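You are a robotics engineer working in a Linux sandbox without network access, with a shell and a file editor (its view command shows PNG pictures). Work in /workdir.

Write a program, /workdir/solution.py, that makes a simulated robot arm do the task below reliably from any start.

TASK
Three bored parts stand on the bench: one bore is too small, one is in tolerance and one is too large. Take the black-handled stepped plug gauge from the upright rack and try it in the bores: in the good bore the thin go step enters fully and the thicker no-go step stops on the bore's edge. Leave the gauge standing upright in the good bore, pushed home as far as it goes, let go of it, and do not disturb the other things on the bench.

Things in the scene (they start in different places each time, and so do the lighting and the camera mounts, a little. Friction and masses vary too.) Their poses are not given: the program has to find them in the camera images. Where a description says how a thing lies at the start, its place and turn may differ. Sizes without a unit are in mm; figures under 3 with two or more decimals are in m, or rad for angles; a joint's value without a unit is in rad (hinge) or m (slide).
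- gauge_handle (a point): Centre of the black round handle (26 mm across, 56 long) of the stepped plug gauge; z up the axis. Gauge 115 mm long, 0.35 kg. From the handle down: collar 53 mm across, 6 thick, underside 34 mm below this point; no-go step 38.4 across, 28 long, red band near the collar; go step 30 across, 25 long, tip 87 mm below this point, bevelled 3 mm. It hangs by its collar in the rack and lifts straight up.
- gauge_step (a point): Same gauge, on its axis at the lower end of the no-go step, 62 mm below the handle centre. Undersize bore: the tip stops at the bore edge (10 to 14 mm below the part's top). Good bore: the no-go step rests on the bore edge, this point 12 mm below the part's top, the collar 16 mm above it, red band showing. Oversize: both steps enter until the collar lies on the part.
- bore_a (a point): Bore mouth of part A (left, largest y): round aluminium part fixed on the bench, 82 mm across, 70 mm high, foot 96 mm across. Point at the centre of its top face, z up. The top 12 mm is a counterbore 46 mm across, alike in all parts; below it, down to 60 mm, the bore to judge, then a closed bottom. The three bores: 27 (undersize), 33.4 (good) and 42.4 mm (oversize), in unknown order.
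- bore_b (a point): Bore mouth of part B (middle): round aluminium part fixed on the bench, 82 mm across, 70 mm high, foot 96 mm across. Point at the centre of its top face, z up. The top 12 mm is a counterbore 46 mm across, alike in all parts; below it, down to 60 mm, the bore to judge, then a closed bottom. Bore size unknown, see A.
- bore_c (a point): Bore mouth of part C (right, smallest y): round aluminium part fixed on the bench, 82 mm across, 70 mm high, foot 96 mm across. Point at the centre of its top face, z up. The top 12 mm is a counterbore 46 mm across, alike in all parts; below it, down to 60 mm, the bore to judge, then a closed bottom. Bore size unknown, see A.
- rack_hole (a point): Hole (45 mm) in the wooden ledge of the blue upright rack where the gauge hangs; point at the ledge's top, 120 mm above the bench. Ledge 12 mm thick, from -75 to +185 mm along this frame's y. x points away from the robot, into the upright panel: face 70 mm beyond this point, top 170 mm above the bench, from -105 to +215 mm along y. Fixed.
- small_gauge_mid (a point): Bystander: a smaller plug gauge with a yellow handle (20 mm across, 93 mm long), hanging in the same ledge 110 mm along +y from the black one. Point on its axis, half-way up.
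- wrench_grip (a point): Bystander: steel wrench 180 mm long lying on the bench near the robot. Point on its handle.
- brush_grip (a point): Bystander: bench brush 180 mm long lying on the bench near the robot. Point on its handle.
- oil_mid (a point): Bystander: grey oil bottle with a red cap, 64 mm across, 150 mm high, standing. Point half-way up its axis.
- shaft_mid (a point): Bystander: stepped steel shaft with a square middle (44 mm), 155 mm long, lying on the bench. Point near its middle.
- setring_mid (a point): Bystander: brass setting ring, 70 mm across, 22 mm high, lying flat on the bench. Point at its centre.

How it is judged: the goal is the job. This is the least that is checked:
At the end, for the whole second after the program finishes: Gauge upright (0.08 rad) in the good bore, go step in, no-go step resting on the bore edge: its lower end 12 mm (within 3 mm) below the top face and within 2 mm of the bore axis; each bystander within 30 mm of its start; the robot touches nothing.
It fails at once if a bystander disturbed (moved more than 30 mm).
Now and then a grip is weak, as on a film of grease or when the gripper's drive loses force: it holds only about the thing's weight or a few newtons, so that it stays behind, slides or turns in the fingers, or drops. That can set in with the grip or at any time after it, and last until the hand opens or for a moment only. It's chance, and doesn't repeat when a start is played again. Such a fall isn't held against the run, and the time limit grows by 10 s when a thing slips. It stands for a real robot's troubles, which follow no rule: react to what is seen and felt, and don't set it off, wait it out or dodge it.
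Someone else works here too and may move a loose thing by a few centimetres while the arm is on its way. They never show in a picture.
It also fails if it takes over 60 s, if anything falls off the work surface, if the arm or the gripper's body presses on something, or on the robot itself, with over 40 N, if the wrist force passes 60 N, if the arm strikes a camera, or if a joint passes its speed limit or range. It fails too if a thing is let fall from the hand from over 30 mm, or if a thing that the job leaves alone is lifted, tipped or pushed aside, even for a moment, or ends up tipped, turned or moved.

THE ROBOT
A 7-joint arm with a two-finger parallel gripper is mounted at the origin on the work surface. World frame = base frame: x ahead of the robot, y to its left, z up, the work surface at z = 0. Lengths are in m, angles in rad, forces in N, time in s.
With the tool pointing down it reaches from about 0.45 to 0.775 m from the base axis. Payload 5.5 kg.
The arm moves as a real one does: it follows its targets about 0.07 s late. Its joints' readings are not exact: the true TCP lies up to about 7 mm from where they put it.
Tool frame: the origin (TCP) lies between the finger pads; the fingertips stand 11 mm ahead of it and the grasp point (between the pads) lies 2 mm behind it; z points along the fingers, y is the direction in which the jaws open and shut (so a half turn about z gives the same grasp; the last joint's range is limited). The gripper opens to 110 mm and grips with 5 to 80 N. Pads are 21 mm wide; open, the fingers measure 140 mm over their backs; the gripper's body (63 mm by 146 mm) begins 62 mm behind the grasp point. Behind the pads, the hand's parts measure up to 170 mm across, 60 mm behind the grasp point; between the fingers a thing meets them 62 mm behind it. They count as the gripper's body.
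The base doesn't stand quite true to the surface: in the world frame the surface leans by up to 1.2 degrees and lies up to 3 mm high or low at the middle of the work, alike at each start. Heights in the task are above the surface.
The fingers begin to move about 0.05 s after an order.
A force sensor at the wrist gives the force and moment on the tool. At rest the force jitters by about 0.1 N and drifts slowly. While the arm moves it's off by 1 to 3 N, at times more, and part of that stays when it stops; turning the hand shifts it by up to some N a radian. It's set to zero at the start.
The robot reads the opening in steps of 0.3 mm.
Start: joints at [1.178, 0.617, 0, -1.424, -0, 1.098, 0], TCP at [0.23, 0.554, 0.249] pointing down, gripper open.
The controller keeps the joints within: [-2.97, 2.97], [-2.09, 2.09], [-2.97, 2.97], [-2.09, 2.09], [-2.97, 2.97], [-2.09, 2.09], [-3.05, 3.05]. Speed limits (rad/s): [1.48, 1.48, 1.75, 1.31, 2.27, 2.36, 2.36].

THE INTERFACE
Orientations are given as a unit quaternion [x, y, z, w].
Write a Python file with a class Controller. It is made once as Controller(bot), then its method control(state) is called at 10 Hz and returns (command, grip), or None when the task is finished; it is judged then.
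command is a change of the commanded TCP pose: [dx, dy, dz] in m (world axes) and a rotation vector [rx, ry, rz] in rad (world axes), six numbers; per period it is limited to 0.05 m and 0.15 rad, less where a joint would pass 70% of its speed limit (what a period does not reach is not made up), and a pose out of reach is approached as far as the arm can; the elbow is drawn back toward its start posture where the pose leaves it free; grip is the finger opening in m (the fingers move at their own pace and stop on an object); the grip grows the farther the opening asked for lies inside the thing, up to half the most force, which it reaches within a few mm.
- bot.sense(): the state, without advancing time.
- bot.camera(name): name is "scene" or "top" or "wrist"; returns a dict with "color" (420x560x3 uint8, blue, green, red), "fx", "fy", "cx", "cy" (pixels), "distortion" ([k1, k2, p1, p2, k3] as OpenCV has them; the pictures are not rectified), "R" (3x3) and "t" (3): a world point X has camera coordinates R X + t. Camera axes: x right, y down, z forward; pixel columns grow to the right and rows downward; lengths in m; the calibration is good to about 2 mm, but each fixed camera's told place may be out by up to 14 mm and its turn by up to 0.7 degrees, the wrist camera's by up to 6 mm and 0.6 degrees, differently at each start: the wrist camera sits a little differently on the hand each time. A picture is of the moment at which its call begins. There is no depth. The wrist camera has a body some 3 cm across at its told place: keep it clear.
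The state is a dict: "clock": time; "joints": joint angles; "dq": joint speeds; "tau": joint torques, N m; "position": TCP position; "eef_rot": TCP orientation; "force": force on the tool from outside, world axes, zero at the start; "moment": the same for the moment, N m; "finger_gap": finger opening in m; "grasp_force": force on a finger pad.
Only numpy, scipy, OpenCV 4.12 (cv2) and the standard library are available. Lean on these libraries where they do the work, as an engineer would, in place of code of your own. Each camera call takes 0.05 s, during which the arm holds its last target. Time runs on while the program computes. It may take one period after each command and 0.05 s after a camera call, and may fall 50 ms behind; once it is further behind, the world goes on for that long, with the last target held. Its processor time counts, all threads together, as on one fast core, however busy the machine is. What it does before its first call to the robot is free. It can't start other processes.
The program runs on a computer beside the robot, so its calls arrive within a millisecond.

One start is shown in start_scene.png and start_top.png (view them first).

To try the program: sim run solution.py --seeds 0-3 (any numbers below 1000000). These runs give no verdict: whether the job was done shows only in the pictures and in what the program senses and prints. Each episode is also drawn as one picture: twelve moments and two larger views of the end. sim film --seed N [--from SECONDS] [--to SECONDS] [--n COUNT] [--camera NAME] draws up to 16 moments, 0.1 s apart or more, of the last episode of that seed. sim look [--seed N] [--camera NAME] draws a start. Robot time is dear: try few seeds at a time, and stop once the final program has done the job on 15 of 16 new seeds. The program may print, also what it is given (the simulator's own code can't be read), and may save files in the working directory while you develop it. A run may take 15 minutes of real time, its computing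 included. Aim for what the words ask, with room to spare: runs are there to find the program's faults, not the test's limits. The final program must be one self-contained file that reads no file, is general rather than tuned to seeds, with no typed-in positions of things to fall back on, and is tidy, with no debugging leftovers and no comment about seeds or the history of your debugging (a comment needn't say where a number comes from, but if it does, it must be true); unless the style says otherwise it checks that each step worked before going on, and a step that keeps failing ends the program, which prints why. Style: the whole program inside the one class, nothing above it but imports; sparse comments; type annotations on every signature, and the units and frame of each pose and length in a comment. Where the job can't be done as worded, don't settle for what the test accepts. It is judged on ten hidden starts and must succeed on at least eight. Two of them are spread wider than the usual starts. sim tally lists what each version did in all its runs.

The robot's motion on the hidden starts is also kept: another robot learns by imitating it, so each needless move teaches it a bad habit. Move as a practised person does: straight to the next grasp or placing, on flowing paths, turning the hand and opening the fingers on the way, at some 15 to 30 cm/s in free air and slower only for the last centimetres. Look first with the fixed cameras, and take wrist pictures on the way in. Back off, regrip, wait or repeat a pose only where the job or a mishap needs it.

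```bash
cd /workdir; ls -la; sim --help; nproc; python -V
```

View /workdir/start_scene.png

View /workdir/start_top.png

```text
total 664
drwxr-xr-x  3 agent agent   4096 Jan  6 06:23 .
drwxr-xr-x 23 root  root    4096 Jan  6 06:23 ..
drwxr-xr-x  2 agent agent   4096 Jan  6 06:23 pics
-rw-r--r--  1 agent agent 319011 Jan  1  1970 start_scene.png
-rw-r--r--  1 agent agent 345639 Jan  1  1970 start_top.png
usage: sim [-h] {run,look,film,tally} ...

positional arguments:
  {run,look,film,tally}

options:
  -h, --help            show this help message and exit
4
Python 3.13.15
```

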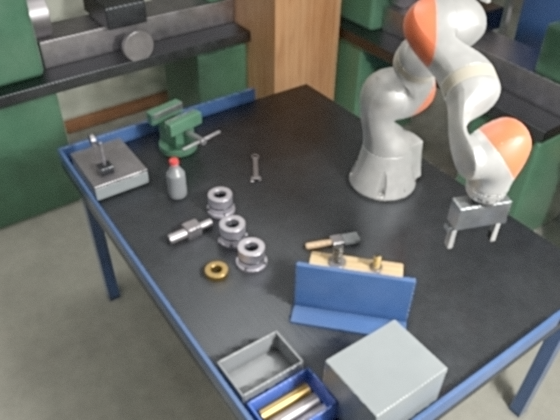

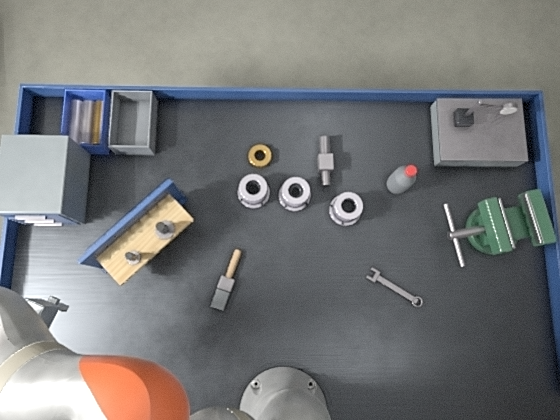

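```bash
cd /workdir; for c in run look film tally; do sim $c --help; done; ls pics; python -c "import cv2,scipy,numpy;print(cv2.__version__,scipy.__version__,numpy.__version__)"; pip list 2>/dev/null
```

```bash
cd /workdir; sim look --seed 0 --camera wrist; sim look --seed 1; ls pics
```

```text
usage: sim run [-h] [--seeds SEEDS] [--film] program

positional arguments:
  program

options:
  -h, --help     show this help message and exit
  --seeds SEEDS
  --film
usage: sim look [-h] [--seed SEED] [--camera CAMERA]

options:
  -h, --help       show this help message and exit
  --seed SEED
  --camera CAMERA
usage: sim film [-h] [--seed SEED] [--from START] [--to STOP] [--n N]
                [--camera CAMERA]

options:
  -h, --help       show this help message and exit
  --seed SEED
  --from START
  --to STOP
  --n N
  --camera CAMERA
usage: sim tally [-h] [program]

positional arguments:
  program

options:
  -h, --help  show this help message and exit
4.12.0 1.16.1 2.3.5
```

```text
picture: /workdir/pics/look_1.png
picture: /workdir/pics/look_2.png
look_1.png
look_2.png
```

View /workdir/pics/look_1.png

View /workdir/pics/look_2.png

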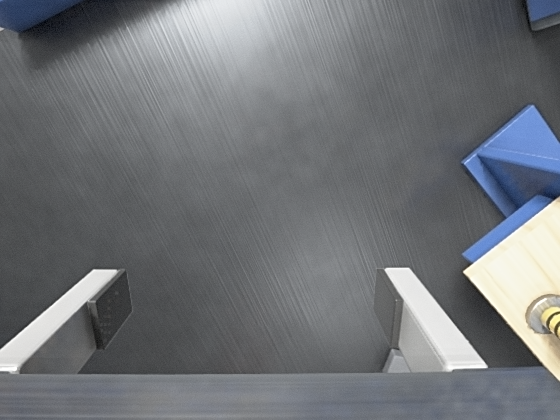

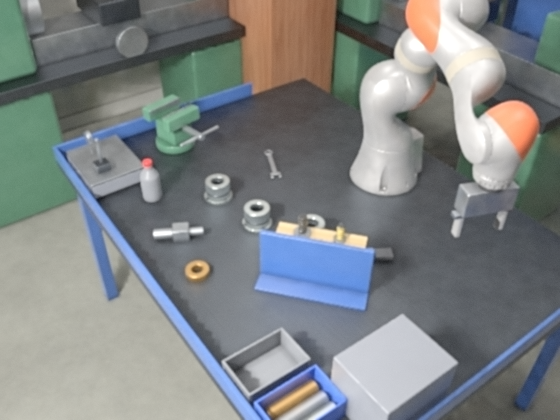

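```bash
cd /workdir; mkdir -p data; cat > grab.py <<'E'
import pickle,time,os,numpy as np
class Controller:
    def __init__(s,bot):
        s.bot=bot
    def control(s,st):
        d={n:s.bot.camera(n) for n in("top","scene","wrist")}
        d['st']=st
        k=str(time.time_ns())
        pickle.dump(d,open(f'data/start_{k}.pkl','wb'))
        np.set_printoptions(precision=4,suppress=True)
        print(k,st)
        for n in("top","scene","wrist"):
            c=d[n];print(n,c['fx'],c['fy'],c['cx'],c['cy'],c['distortion'],np.array(c['R']).ravel(),-np.array(c['R']).T@c['t'])
        return None
E
sim run grab.py --seeds 0-5; ls data pics
```

```text
seed 0: ran (1.45 s)
  peaks (forces smoothed over 0.04 s; joint_speed as a share of its limit): {'wrist_N': 0.02, 'joint_speed': 0.0}
  printed:
    1799216672882568582 {'clock': 0.0, 'joints': array([ 1.178 ,  0.6173,  0.    , -1.4244, -0.    ,  1.0983,  0.    ]), 'dq': array([-0.0026, -0.001 , -0.0022,  0.0005,  0.0013,  0.0048,  0.0005]), 'tau': array([ -0.106 , -59.8731,  -0.5133,  24.8032,  -0.6416,  -0.023 ,
             0.0036]), 'position': array([0.2297, 0.5543, 0.2485]), 'eef_rot': array([-0.5555,  0.8315,  0.0004,  0.0007]), 'force': array([0., 0., 0.]), 'moment': array([-0.0018, -0.0012, -0.0027]), 'grasp_force': 0.0, 'finger_gap': 0.11052}
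    top 450.5156559327106 450.5156559327106 276.1258279489202 217.0758463303326 [0.0264 0.     0.     0.     0.    ] [-0.0129 -0.9998  0.0121 -0.9822  0.0104 -0.1878  0.1876 -0.0143 -0.9821] [0.301  0.0499 1.3281]
    scene 572.5562839056295 572.5562839056295 277.8342714506393 212.30889353950363 [-0.0975  0.      0.      0.      0.    ] [-0.8179  0.5752  0.0126  0.3563  0.5237 -0.7739 -0.4517 -0.6285 -0.6332] [1.3146 1.1838 1.2431]
    wrist 339.66448041323895 339.66448041323895 284.69913770713873 211.5119275133609 [-0.0211  0.      0.      0.      0.    ] [ 0.924  -0.3824 -0.0001 -0.366  -0.8843  0.29   -0.111  -0.2679 -0.957 ] [0.2735 0.6155 0.3757]
seed 1: ran (1.45 s)
  peaks (forces smoothed over 0.04 s; joint_speed as a share of its limit): {'wrist_N': 0.02, 'joint_speed': 0.0}
  printed:
    1799216672998734651 {'clock': 0.0, 'joints': array([ 1.178 ,  0.6173,  0.    , -1.4244,  0.    ,  1.0983, -0.    ]), 'dq': array([-0.0022,  0.    ,  0.003 ,  0.0029,  0.0016,  0.0027,  0.0013]), 'tau': array([ -0.1054, -59.8692,  -0.5115,  24.8079,  -0.6382,  -0.0215,
             0.0036]), 'position': array([0.2297, 0.5543, 0.2485]), 'eef_rot': array([-0.5555,  0.8315,  0.0004,  0.0007]), 'force': array([0., 0., 0.]), 'moment': array([ 0.0026, -0.006 ,  0.0018]), 'grasp_force': 0.0, 'finger_gap': 0.11052}
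    top 450.5156559327106 450.5156559327106 276.1258279489202 217.0758463303326 [0.0264 0.     0.     0.     0.    ] [-0.0395 -0.9992 -0.003  -0.9799  0.0394 -0.1957  0.1957 -0.0048 -0.9807] [0.2737 0.0636 1.3429]
    scene 572.5562839056295 572.5562839056295 277.8342714506393 212.30889353950363 [-0.0975  0.      0.      0.      0.    ] [-0.8136  0.5814  0.0055  0.3635  0.516  -0.7756 -0.4538 -0.6291 -0.6311] [1.3205 1.1643 1.1973]
    wrist 339.66448041323895 339.66448041323895 284.69913770713873 211.5119275133609 [-0.0211  0.      0.      0.      0.    ] [ 0.924  -0.3824 -0.0001 -0.366  -0.8843  0.29   -0.111  -0.2679 -0.957 ] [0.2735 0.6155 0.3757]
seed 2: ran (1.45 s)
  peaks (forces smoothed over 0.04 s; joint_speed as a share of its limit): {'wrist_N': 0.02, 'joint_speed': 0.0}
  printed:
    1799216673539651816 {'clock': 0.0, 'joints': array([ 1.178 ,  0.6173,  0.    , -1.4244, -0.    ,  1.0983,  0.    ]), 'dq': array([ 0.0018,  0.0011,  0.0017, -0.0015,  0.0013,  0.0013,  0.0005]), 'tau': array([ -0.106 , -59.8727,  -0.5173,  24.8032,  -0.6406,  -0.0227,
            -0.0006]), 'position': array([0.2297, 0.5543, 0.2485]), 'eef_rot': array([-0.5555,  0.8315,  0.0004,  0.0007]), 'force': array([0., 0., 0.]), 'moment': array([ 0.0007,  0.0035, -0.0019]), 'grasp_force': 0.0, 'finger_gap': 0.11052}
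    top 450.5156559327106 450.5156559327106 276.1258279489202 217.0758463303326 [0.0264 0.     0.     0.     0.    ] [ 0.0132 -0.9993  0.0353 -0.9807 -0.0198 -0.1945  0.195  -0.032  -0.9803] [0.2922 0.0769 1.3569]
    scene 572.5562839056295 572.5562839056295 277.8342714506393 212.30889353950363 [-0.0975  0.      0.      0.      0.    ] [-0.8111  0.5846 -0.0179  0.3793  0.5024 -0.777  -0.4453 -0.637  -0.6292] [1.3312 1.1962 1.2207]
    wrist 339.66448041323895 339.66448041323895 284.69913770713873 211.5119275133609 [-0.0211  0.      0.      0.      0.    ] [ 0.924  -0.3824 -0.0001 -0.366  -0.8843  0.29   -0.111  -0.2679 -0.957 ] [0.2735 0.6155 0.3757]
seed 3: ran (1.45 s)
  peaks (forces smoothed over 0.04 s; joint_speed as a share of its limit): {'wrist_N': 0.02, 'joint_speed': 0.0}
  printed:
    1799216673584513052 {'clock': 0.0, 'joints': array([ 1.178 ,  0.6173, -0.    , -1.4244,  0.    ,  1.0983,  0.    ]), 'dq': array([ 0.0004,  0.0016, -0.0005, -0.0009, -0.    , -0.001 ,  0.0001]), 'tau': array([ -0.1021, -59.8711,  -0.5153,  24.7996,  -0.6407,  -0.0205,
             0.0044]), 'position': array([0.2297, 0.5543, 0.2485]), 'eef_rot': array([-0.5555,  0.8315,  0.0004,  0.0007]), 'force': array([0., 0., 0.]), 'moment': array([-0.0018, -0.0024, -0.0037]), 'grasp_force': 0.0, 'finger_gap': 0.11052}
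    top 450.5156559327106 450.5156559327106 276.1258279489202 217.0758463303326 [0.0264 0.     0.     0.     0.    ] [ 0.0234 -0.9997  0.0103 -0.9862 -0.0248 -0.1635  0.1637 -0.0063 -0.9865] [0.3043 0.0606 1.3562]
    scene 572.5562839056295 572.5562839056295 277.8342714506393 212.30889353950363 [-0.0975  0.      0.      0.      0.    ] [-0.8168  0.5768 -0.0104  0.3681  0.5072 -0.7792 -0.4441 -0.6403 -0.6267] [1.333  1.1826 1.2227]
    wrist 339.66448041323895 339.66448041323895 284.69913770713873 211.5119275133609 [-0.0211  0.      0.      0.      0.    ] [ 0.924  -0.3824 -0.0001 -0.366  -0.8843  0.29   -0.111  -0.2679 -0.957 ] [0.2735 0.6155 0.3757]
seed 4: ran (1.45 s)
  peaks (forces smoothed over 0.04 s; joint_speed as a share of its limit): {'wrist_N': 0.02, 'joint_speed': 0.0}
  printed:
    1799216675475735604 {'clock': 0.0, 'joints': array([ 1.178 ,  0.6173,  0.    , -1.4244,  0.    ,  1.0983, -0.    ]), 'dq': array([-0.0007, -0.0011, -0.0012,  0.0011,  0.001 ,  0.0001,  0.0001]), 'tau': array([ -0.1046, -59.8759,  -0.5167,  24.8039,  -0.6424,  -0.0176,
            -0.0015]), 'position': array([0.2297, 0.5543, 0.2485]), 'eef_rot': array([-0.5555,  0.8315,  0.0004,  0.0007]), 'force': array([0., 0., 0.]), 'moment': array([ 0.0069, -0.005 ,  0.0075]), 'grasp_force': 0.0, 'finger_gap': 0.11052}
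    top 450.5156559327106 450.5156559327106 276.1258279489202 217.0758463303326 [0.0264 0.     0.     0.     0.    ] [ 0.0808 -0.9966  0.0129 -0.9773 -0.0818 -0.1957  0.1961  0.0032 -0.9806] [0.2764 0.0493 1.3429]
    scene 572.5562839056295 572.5562839056295 277.8342714506393 212.30889353950363 [-0.0975  0.      0.      0.      0.    ] [-0.8082  0.5889 -0.0046  0.3668  0.4973 -0.7862 -0.4607 -0.6371 -0.6179] [1.3298 1.2053 1.229 ]
    wrist 339.66448041323895 339.66448041323895 284.69913770713873 211.5119275133609 [-0.0211  0.      0.      0.      0.    ] [ 0.924  -0.3824 -0.0001 -0.366  -0.8843  0.29   -0.111  -0.2679 -0.957 ] [0.2735 0.6155 0.3757]
seed 5: ran (1.45 s)
  peaks (forces smoothed over 0.04 s; joint_speed as a share of its limit): {'wrist_N': 0.02, 'joint_speed': 0.0}
  printed:
    1799216675573088189 {'clock': 0.0, 'joints': array([ 1.178 ,  0.6173,  0.    , -1.4244,  0.    ,  1.0983, -0.    ]), 'dq': array([-0.0012, -0.0023,  0.0009,  0.0005,  0.0012, -0.0028, -0.0015]), 'tau': array([ -0.103 , -59.8768,  -0.5131,  24.7978,  -0.6432,  -0.0237,
             0.0052]), 'position': array([0.2297, 0.5543, 0.2485]), 'eef_rot': array([-0.5555,  0.8315,  0.0004,  0.0007]), 'force': array([0., 0., 0.]), 'moment': array([-0.0006,  0.0016,  0.0025]), 'grasp_force': 0.0, 'finger_gap': 0.11052}
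    top 450.5156559327106 450.5156559327106 276.1258279489202 217.0758463303326 [0.0264 0.     0.     0.     0.    ] [-0.0213 -0.9994  0.0264 -0.9824  0.016  -0.1863  0.1857 -0.0299 -0.9821] [0.2877 0.0727 1.3326]
    scene 572.5562839056295 572.5562839056295 277.8342714506393 212.30889353950363 [-0.0975  0.      0.      0.      0.    ] [-0.8344  0.5509  0.0188  0.33    0.5265 -0.7835 -0.4415 -0.6475 -0.6211] [1.3246 1.1765 1.2257]
    wrist 339.66448041323895 339.66448041323895 284.69913770713873 211.5119275133609 [-0.0211  0.      0.      0.      0.    ] [ 0.924  -0.3824 -0.0001 -0.366  -0.8843  0.29   -0.111  -0.2679 -0.957 ] [0.2735 0.6155 0.3757]
6 run
data:
start_1799216672882568582.pkl
start_1799216672998734651.pkl
start_1799216673539651816.pkl
start_1799216673584513052.pkl
start_1799216675475735604.pkl
start_1799216675573088189.pkl

pics:
look_1.png
look_2.png
```

```bash
cd /workdir; cat > v.py <<'E'
import pickle,glob,cv2,numpy as np
fs=sorted(glob.glob('data/start_*'))
ims=[cv2.resize(pickle.load(open(f,'rb'))['top']['color'][90:330,40:440],None,fx=2.4,fy=2.4,interpolation=cv2.INTER_CUBIC) for f in fs]
cv2.imwrite('pics/m.png',np.vstack([np.hstack(ims[i:i+2]) for i in range(0,6,2)]))
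ims=[cv2.resize(pickle.load(open(f,'rb'))['scene']['color'][140:350,130:480],None,fx=2.6,fy=2.6,interpolation=cv2.INTER_CUBIC) for f in fs]
cv2.imwrite('pics/m2.png',np.vstack([np.hstack(ims[i:i+2]) for i in range(0,6,2)]))
E
python v.py
```

View /workdir/pics/m.png

View /workdir/pics/m2.png

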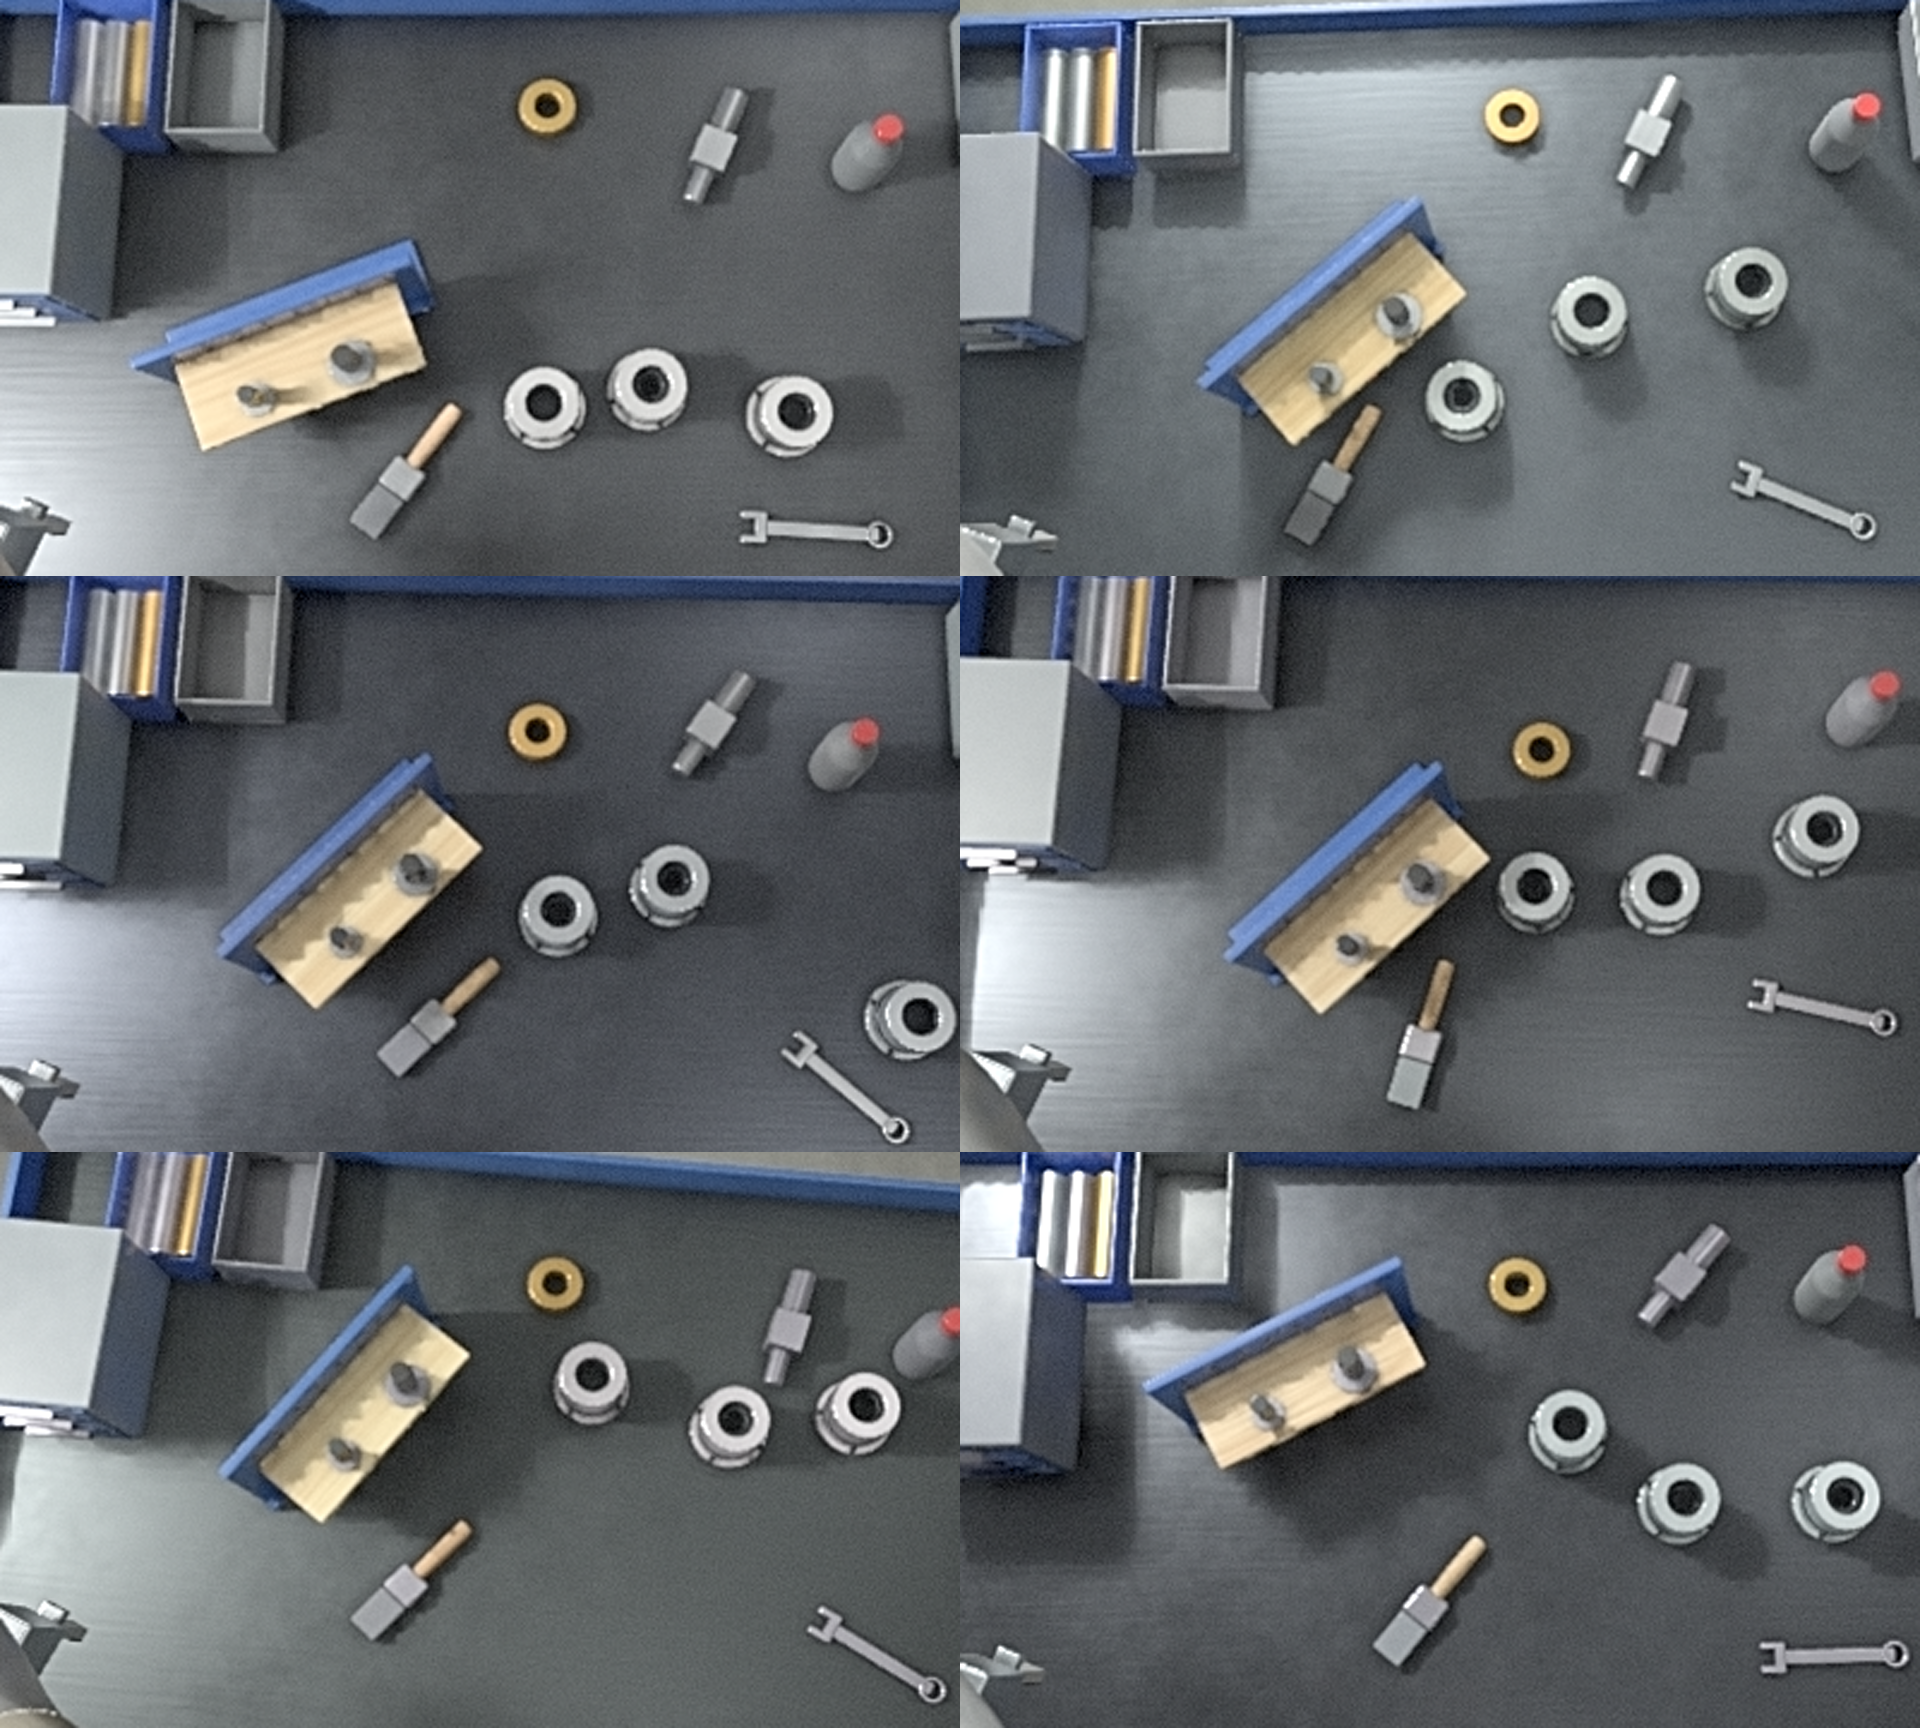

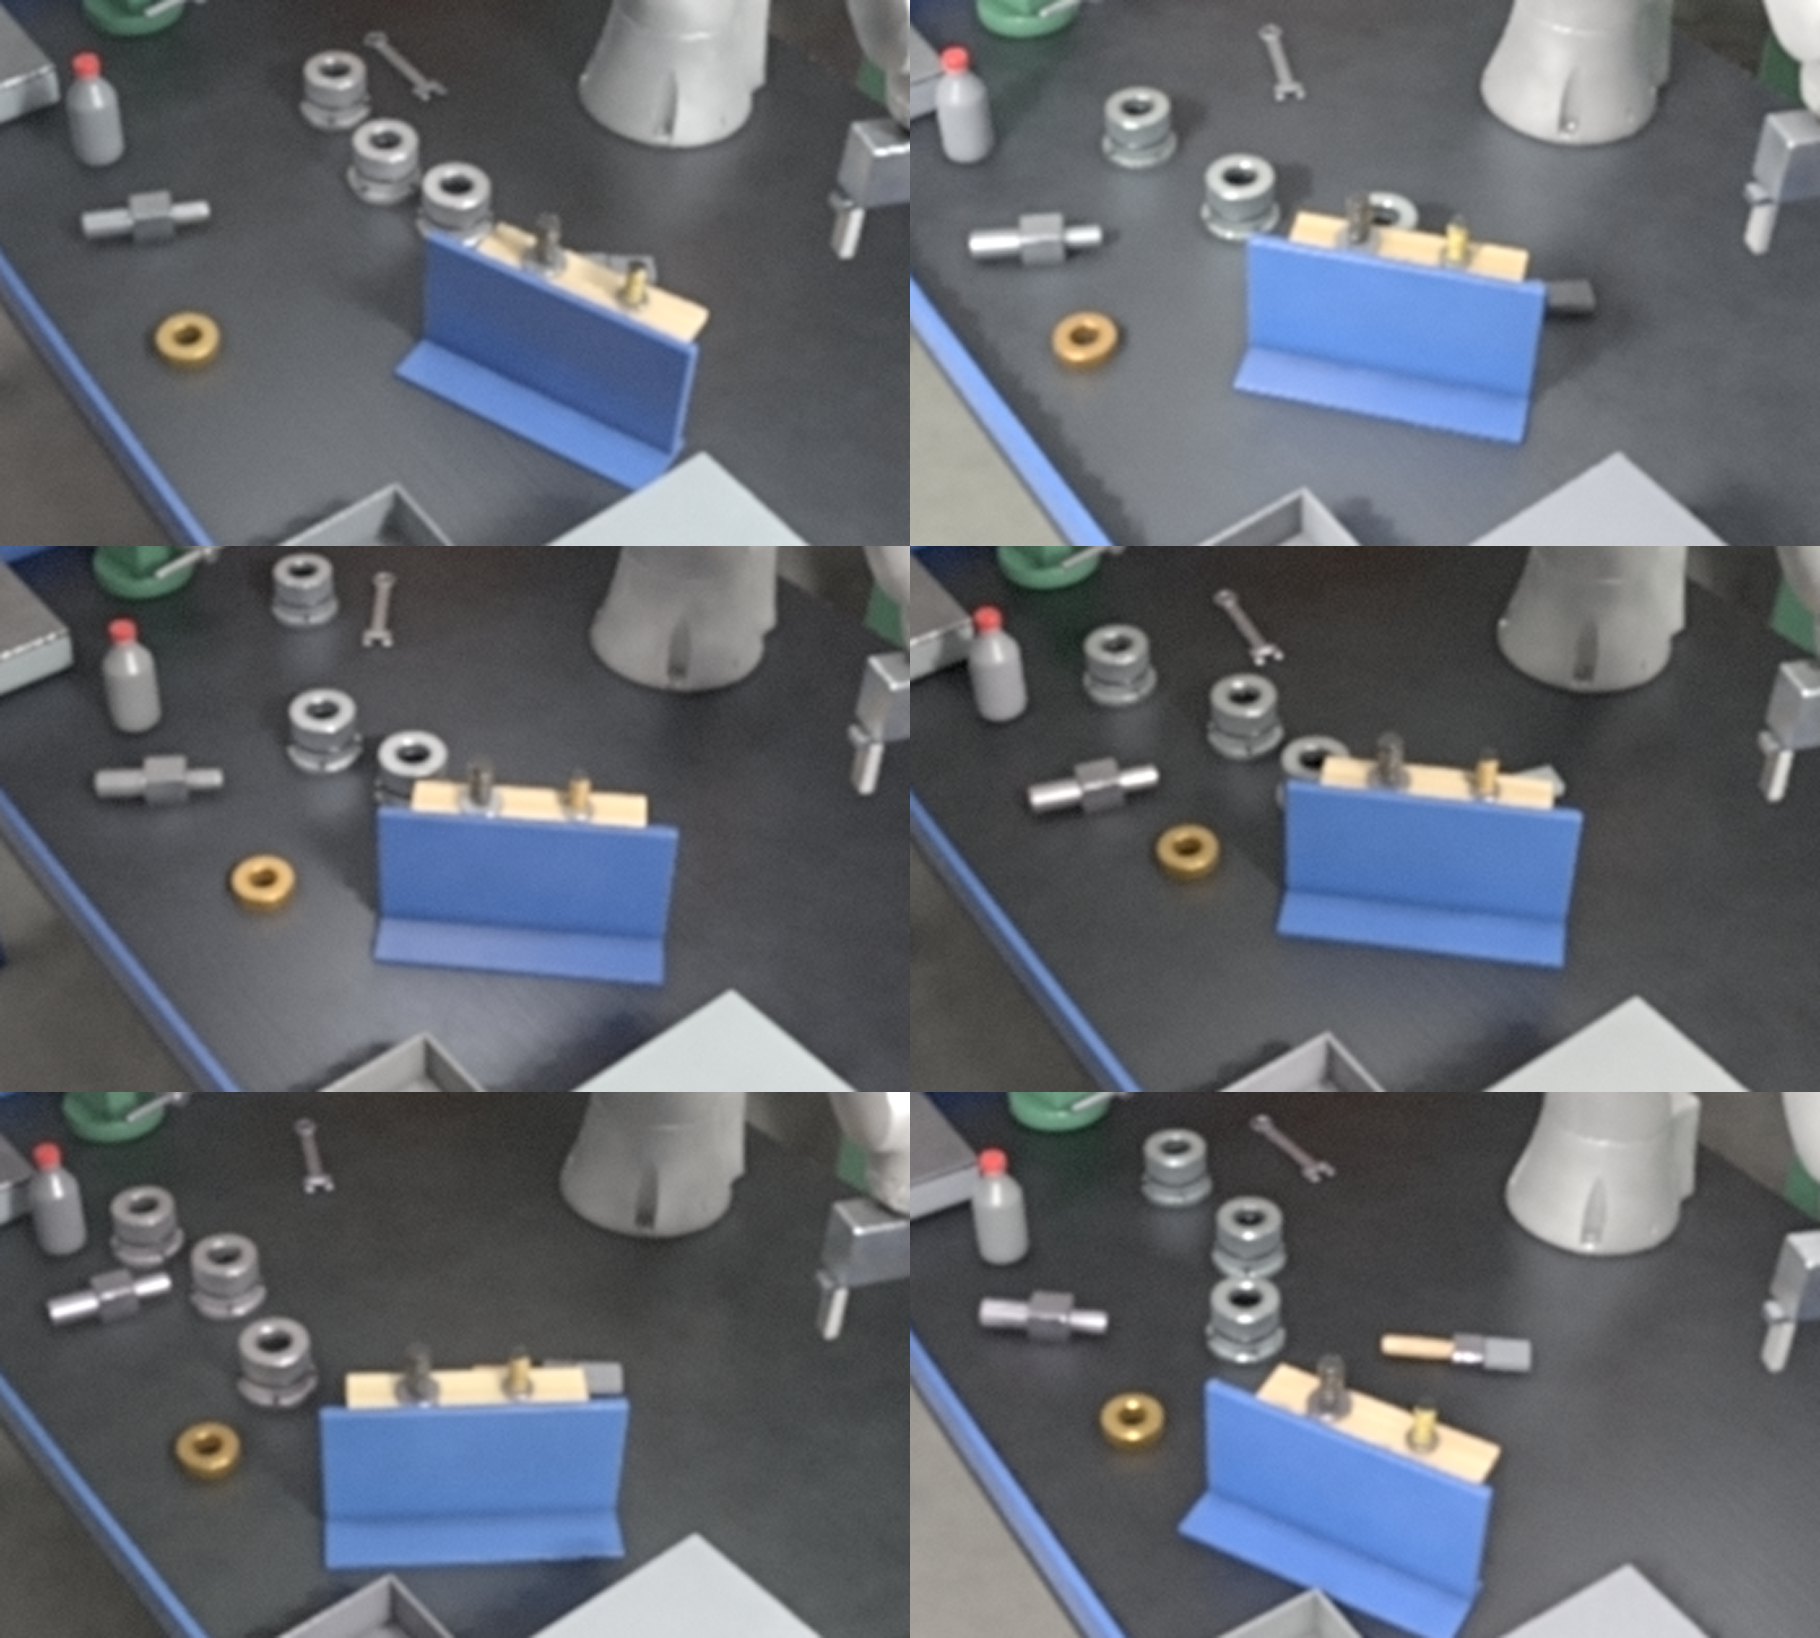

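```bash
cd /workdir; cat > topdet.py <<'E'
import cv2,numpy as np
def project(c,X):
    return cv2.projectPoints(np.asarray(X,float).reshape(-1,3),cv2.Rodrigues(np.array(c['R']))[0],np.array(c['t'],float),np.array([[c['fx'],0,c['cx']],[0,c['fy'],c['cy']],[0,0,1]]),np.array(c['distortion'],float))[0].reshape(-1,2)
def ortho(c,lo,n,res,z):
    i,j=np.mgrid[:n[0],:n[1]]
    X=np.stack([lo[0]+i*res,lo[1]+j*res,np.full(i.shape,z)],-1)
    uv=project(c,X).reshape(*n,2).astype(np.float32)
    return cv2.remap(c['color'],uv,None,cv2.INTER_LINEAR)
def detect(c):
    lo=np.array([0.2,-0.6]);res=.002;n=(350,650)
    im=ortho(c,lo,n,res,.07)
    g=im.min(2).astype(np.float32)
    r=np.hypot(*np.mgrid[-26:27,-26:27])*res
    T=np.where(r<.02,-1.,np.where(r<.041,1.,0)).astype(np.float32)
    s=cv2.matchTemplate(g,T,cv2.TM_CCOEFF_NORMED)
    parts=[];sc=[]
    for k in range(5):
        _,m,_,(j,i)=cv2.minMaxLoc(s);parts.append(lo+(np.array([i,j])+26)*res);sc.append(m);cv2.circle(s,(j,i),35,-1,-1)
    im=ortho(c,lo,n,res,.12)
    hsv=cv2.cvtColor(cv2.GaussianBlur(im,(0,0),1),cv2.COLOR_BGR2HSV)
    m=cv2.inRange(hsv,(8,40,100),(35,200,255))
    cs=cv2.findContours(m,cv2.RETR_EXTERNAL,cv2.CHAIN_APPROX_NONE)[0]
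    cn=max(cs,key=cv2.contourArea)
    (cj,ci),(w,h),a=cv2.minAreaRect(cn)
    a=np.radians(a if w>h else a+90);L=np.array([np.sin(a),np.cos(a)])
    ctr=lo+np.array([ci,cj])*res
    X=np.array([L[1],-L[0]]);X*=np.sign(X@ctr);Y=np.array([-X[1],X[0]])
    return np.array(parts),sc,ctr,X,Y,max(w,h)*res,min(w,h)*res,im
if __name__=='__main__':
    import glob,pickle
    np.set_printoptions(precision=3,suppress=True);o=[]
    for f in sorted(glob.glob('data/start_*')):
        c=pickle.load(open(f,'rb'))['top']
        p,sc,ctr,X,Y,w,h,im=detect(c);print(p[:3].ravel(),np.array(sc),ctr,np.degrees(np.arctan2(X[1],X[0])),w,h)
        hole=ctr-.055*Y+X*(h/2-.07)
        q=((hole-[.2,-.6])/.002)
        im=cv2.resize(im,None,fx=4,fy=4,interpolation=cv2.INTER_CUBIC);q=(q*4+1.5).astype(int);cv2.circle(im,(q[1],q[0]),53,(0,0,255));o.append(im[q[0]-250:q[0]+250,q[1]-200:q[1]+400])
    cv2.imwrite('pics/m.png',np.vstack([np.hstack(o[:3]),np.hstack(o[3:])]))
E
python topdet.py
```

View /workdir/pics/m.png

```text
[ 0.448 -0.064  0.426  0.062  0.414 -0.234] [0.843 0.827 0.827 0.486 0.373] [0.469 0.332] 20.556045532226577 0.26193807983398437 0.10955051422119141
[ 0.52  -0.018  0.548 -0.214  0.424  0.14 ] [0.879 0.875 0.824 0.404 0.399] [0.49  0.259] 39.73760986328126 0.2639918212890625 0.10558190155029297
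[ 0.514  0.046  0.556 -0.094  0.392 -0.388] [0.834 0.821 0.81  0.527 0.337] [0.517 0.266] 46.73570632934572 0.26754925537109375 0.10700254821777344
[ 0.512  0.044  0.514 -0.112  0.592 -0.306] [0.848 0.831 0.82  0.49  0.316] [0.479 0.226] 45.00000000000001 0.26728631591796875 0.1032375717163086
[ 0.636  0.032  0.626 -0.302  0.596 -0.144] [0.871 0.842 0.821 0.43  0.304] [0.556 0.292] 55.36632537841797 0.2633307189941406 0.10372401428222656
[ 0.568 -0.016  0.476 -0.15   0.476 -0.342] [0.858 0.842 0.831 0.464 0.361] [0.611 0.288] 27.89726638793946 0.2620171203613281 0.10179158020019531
```

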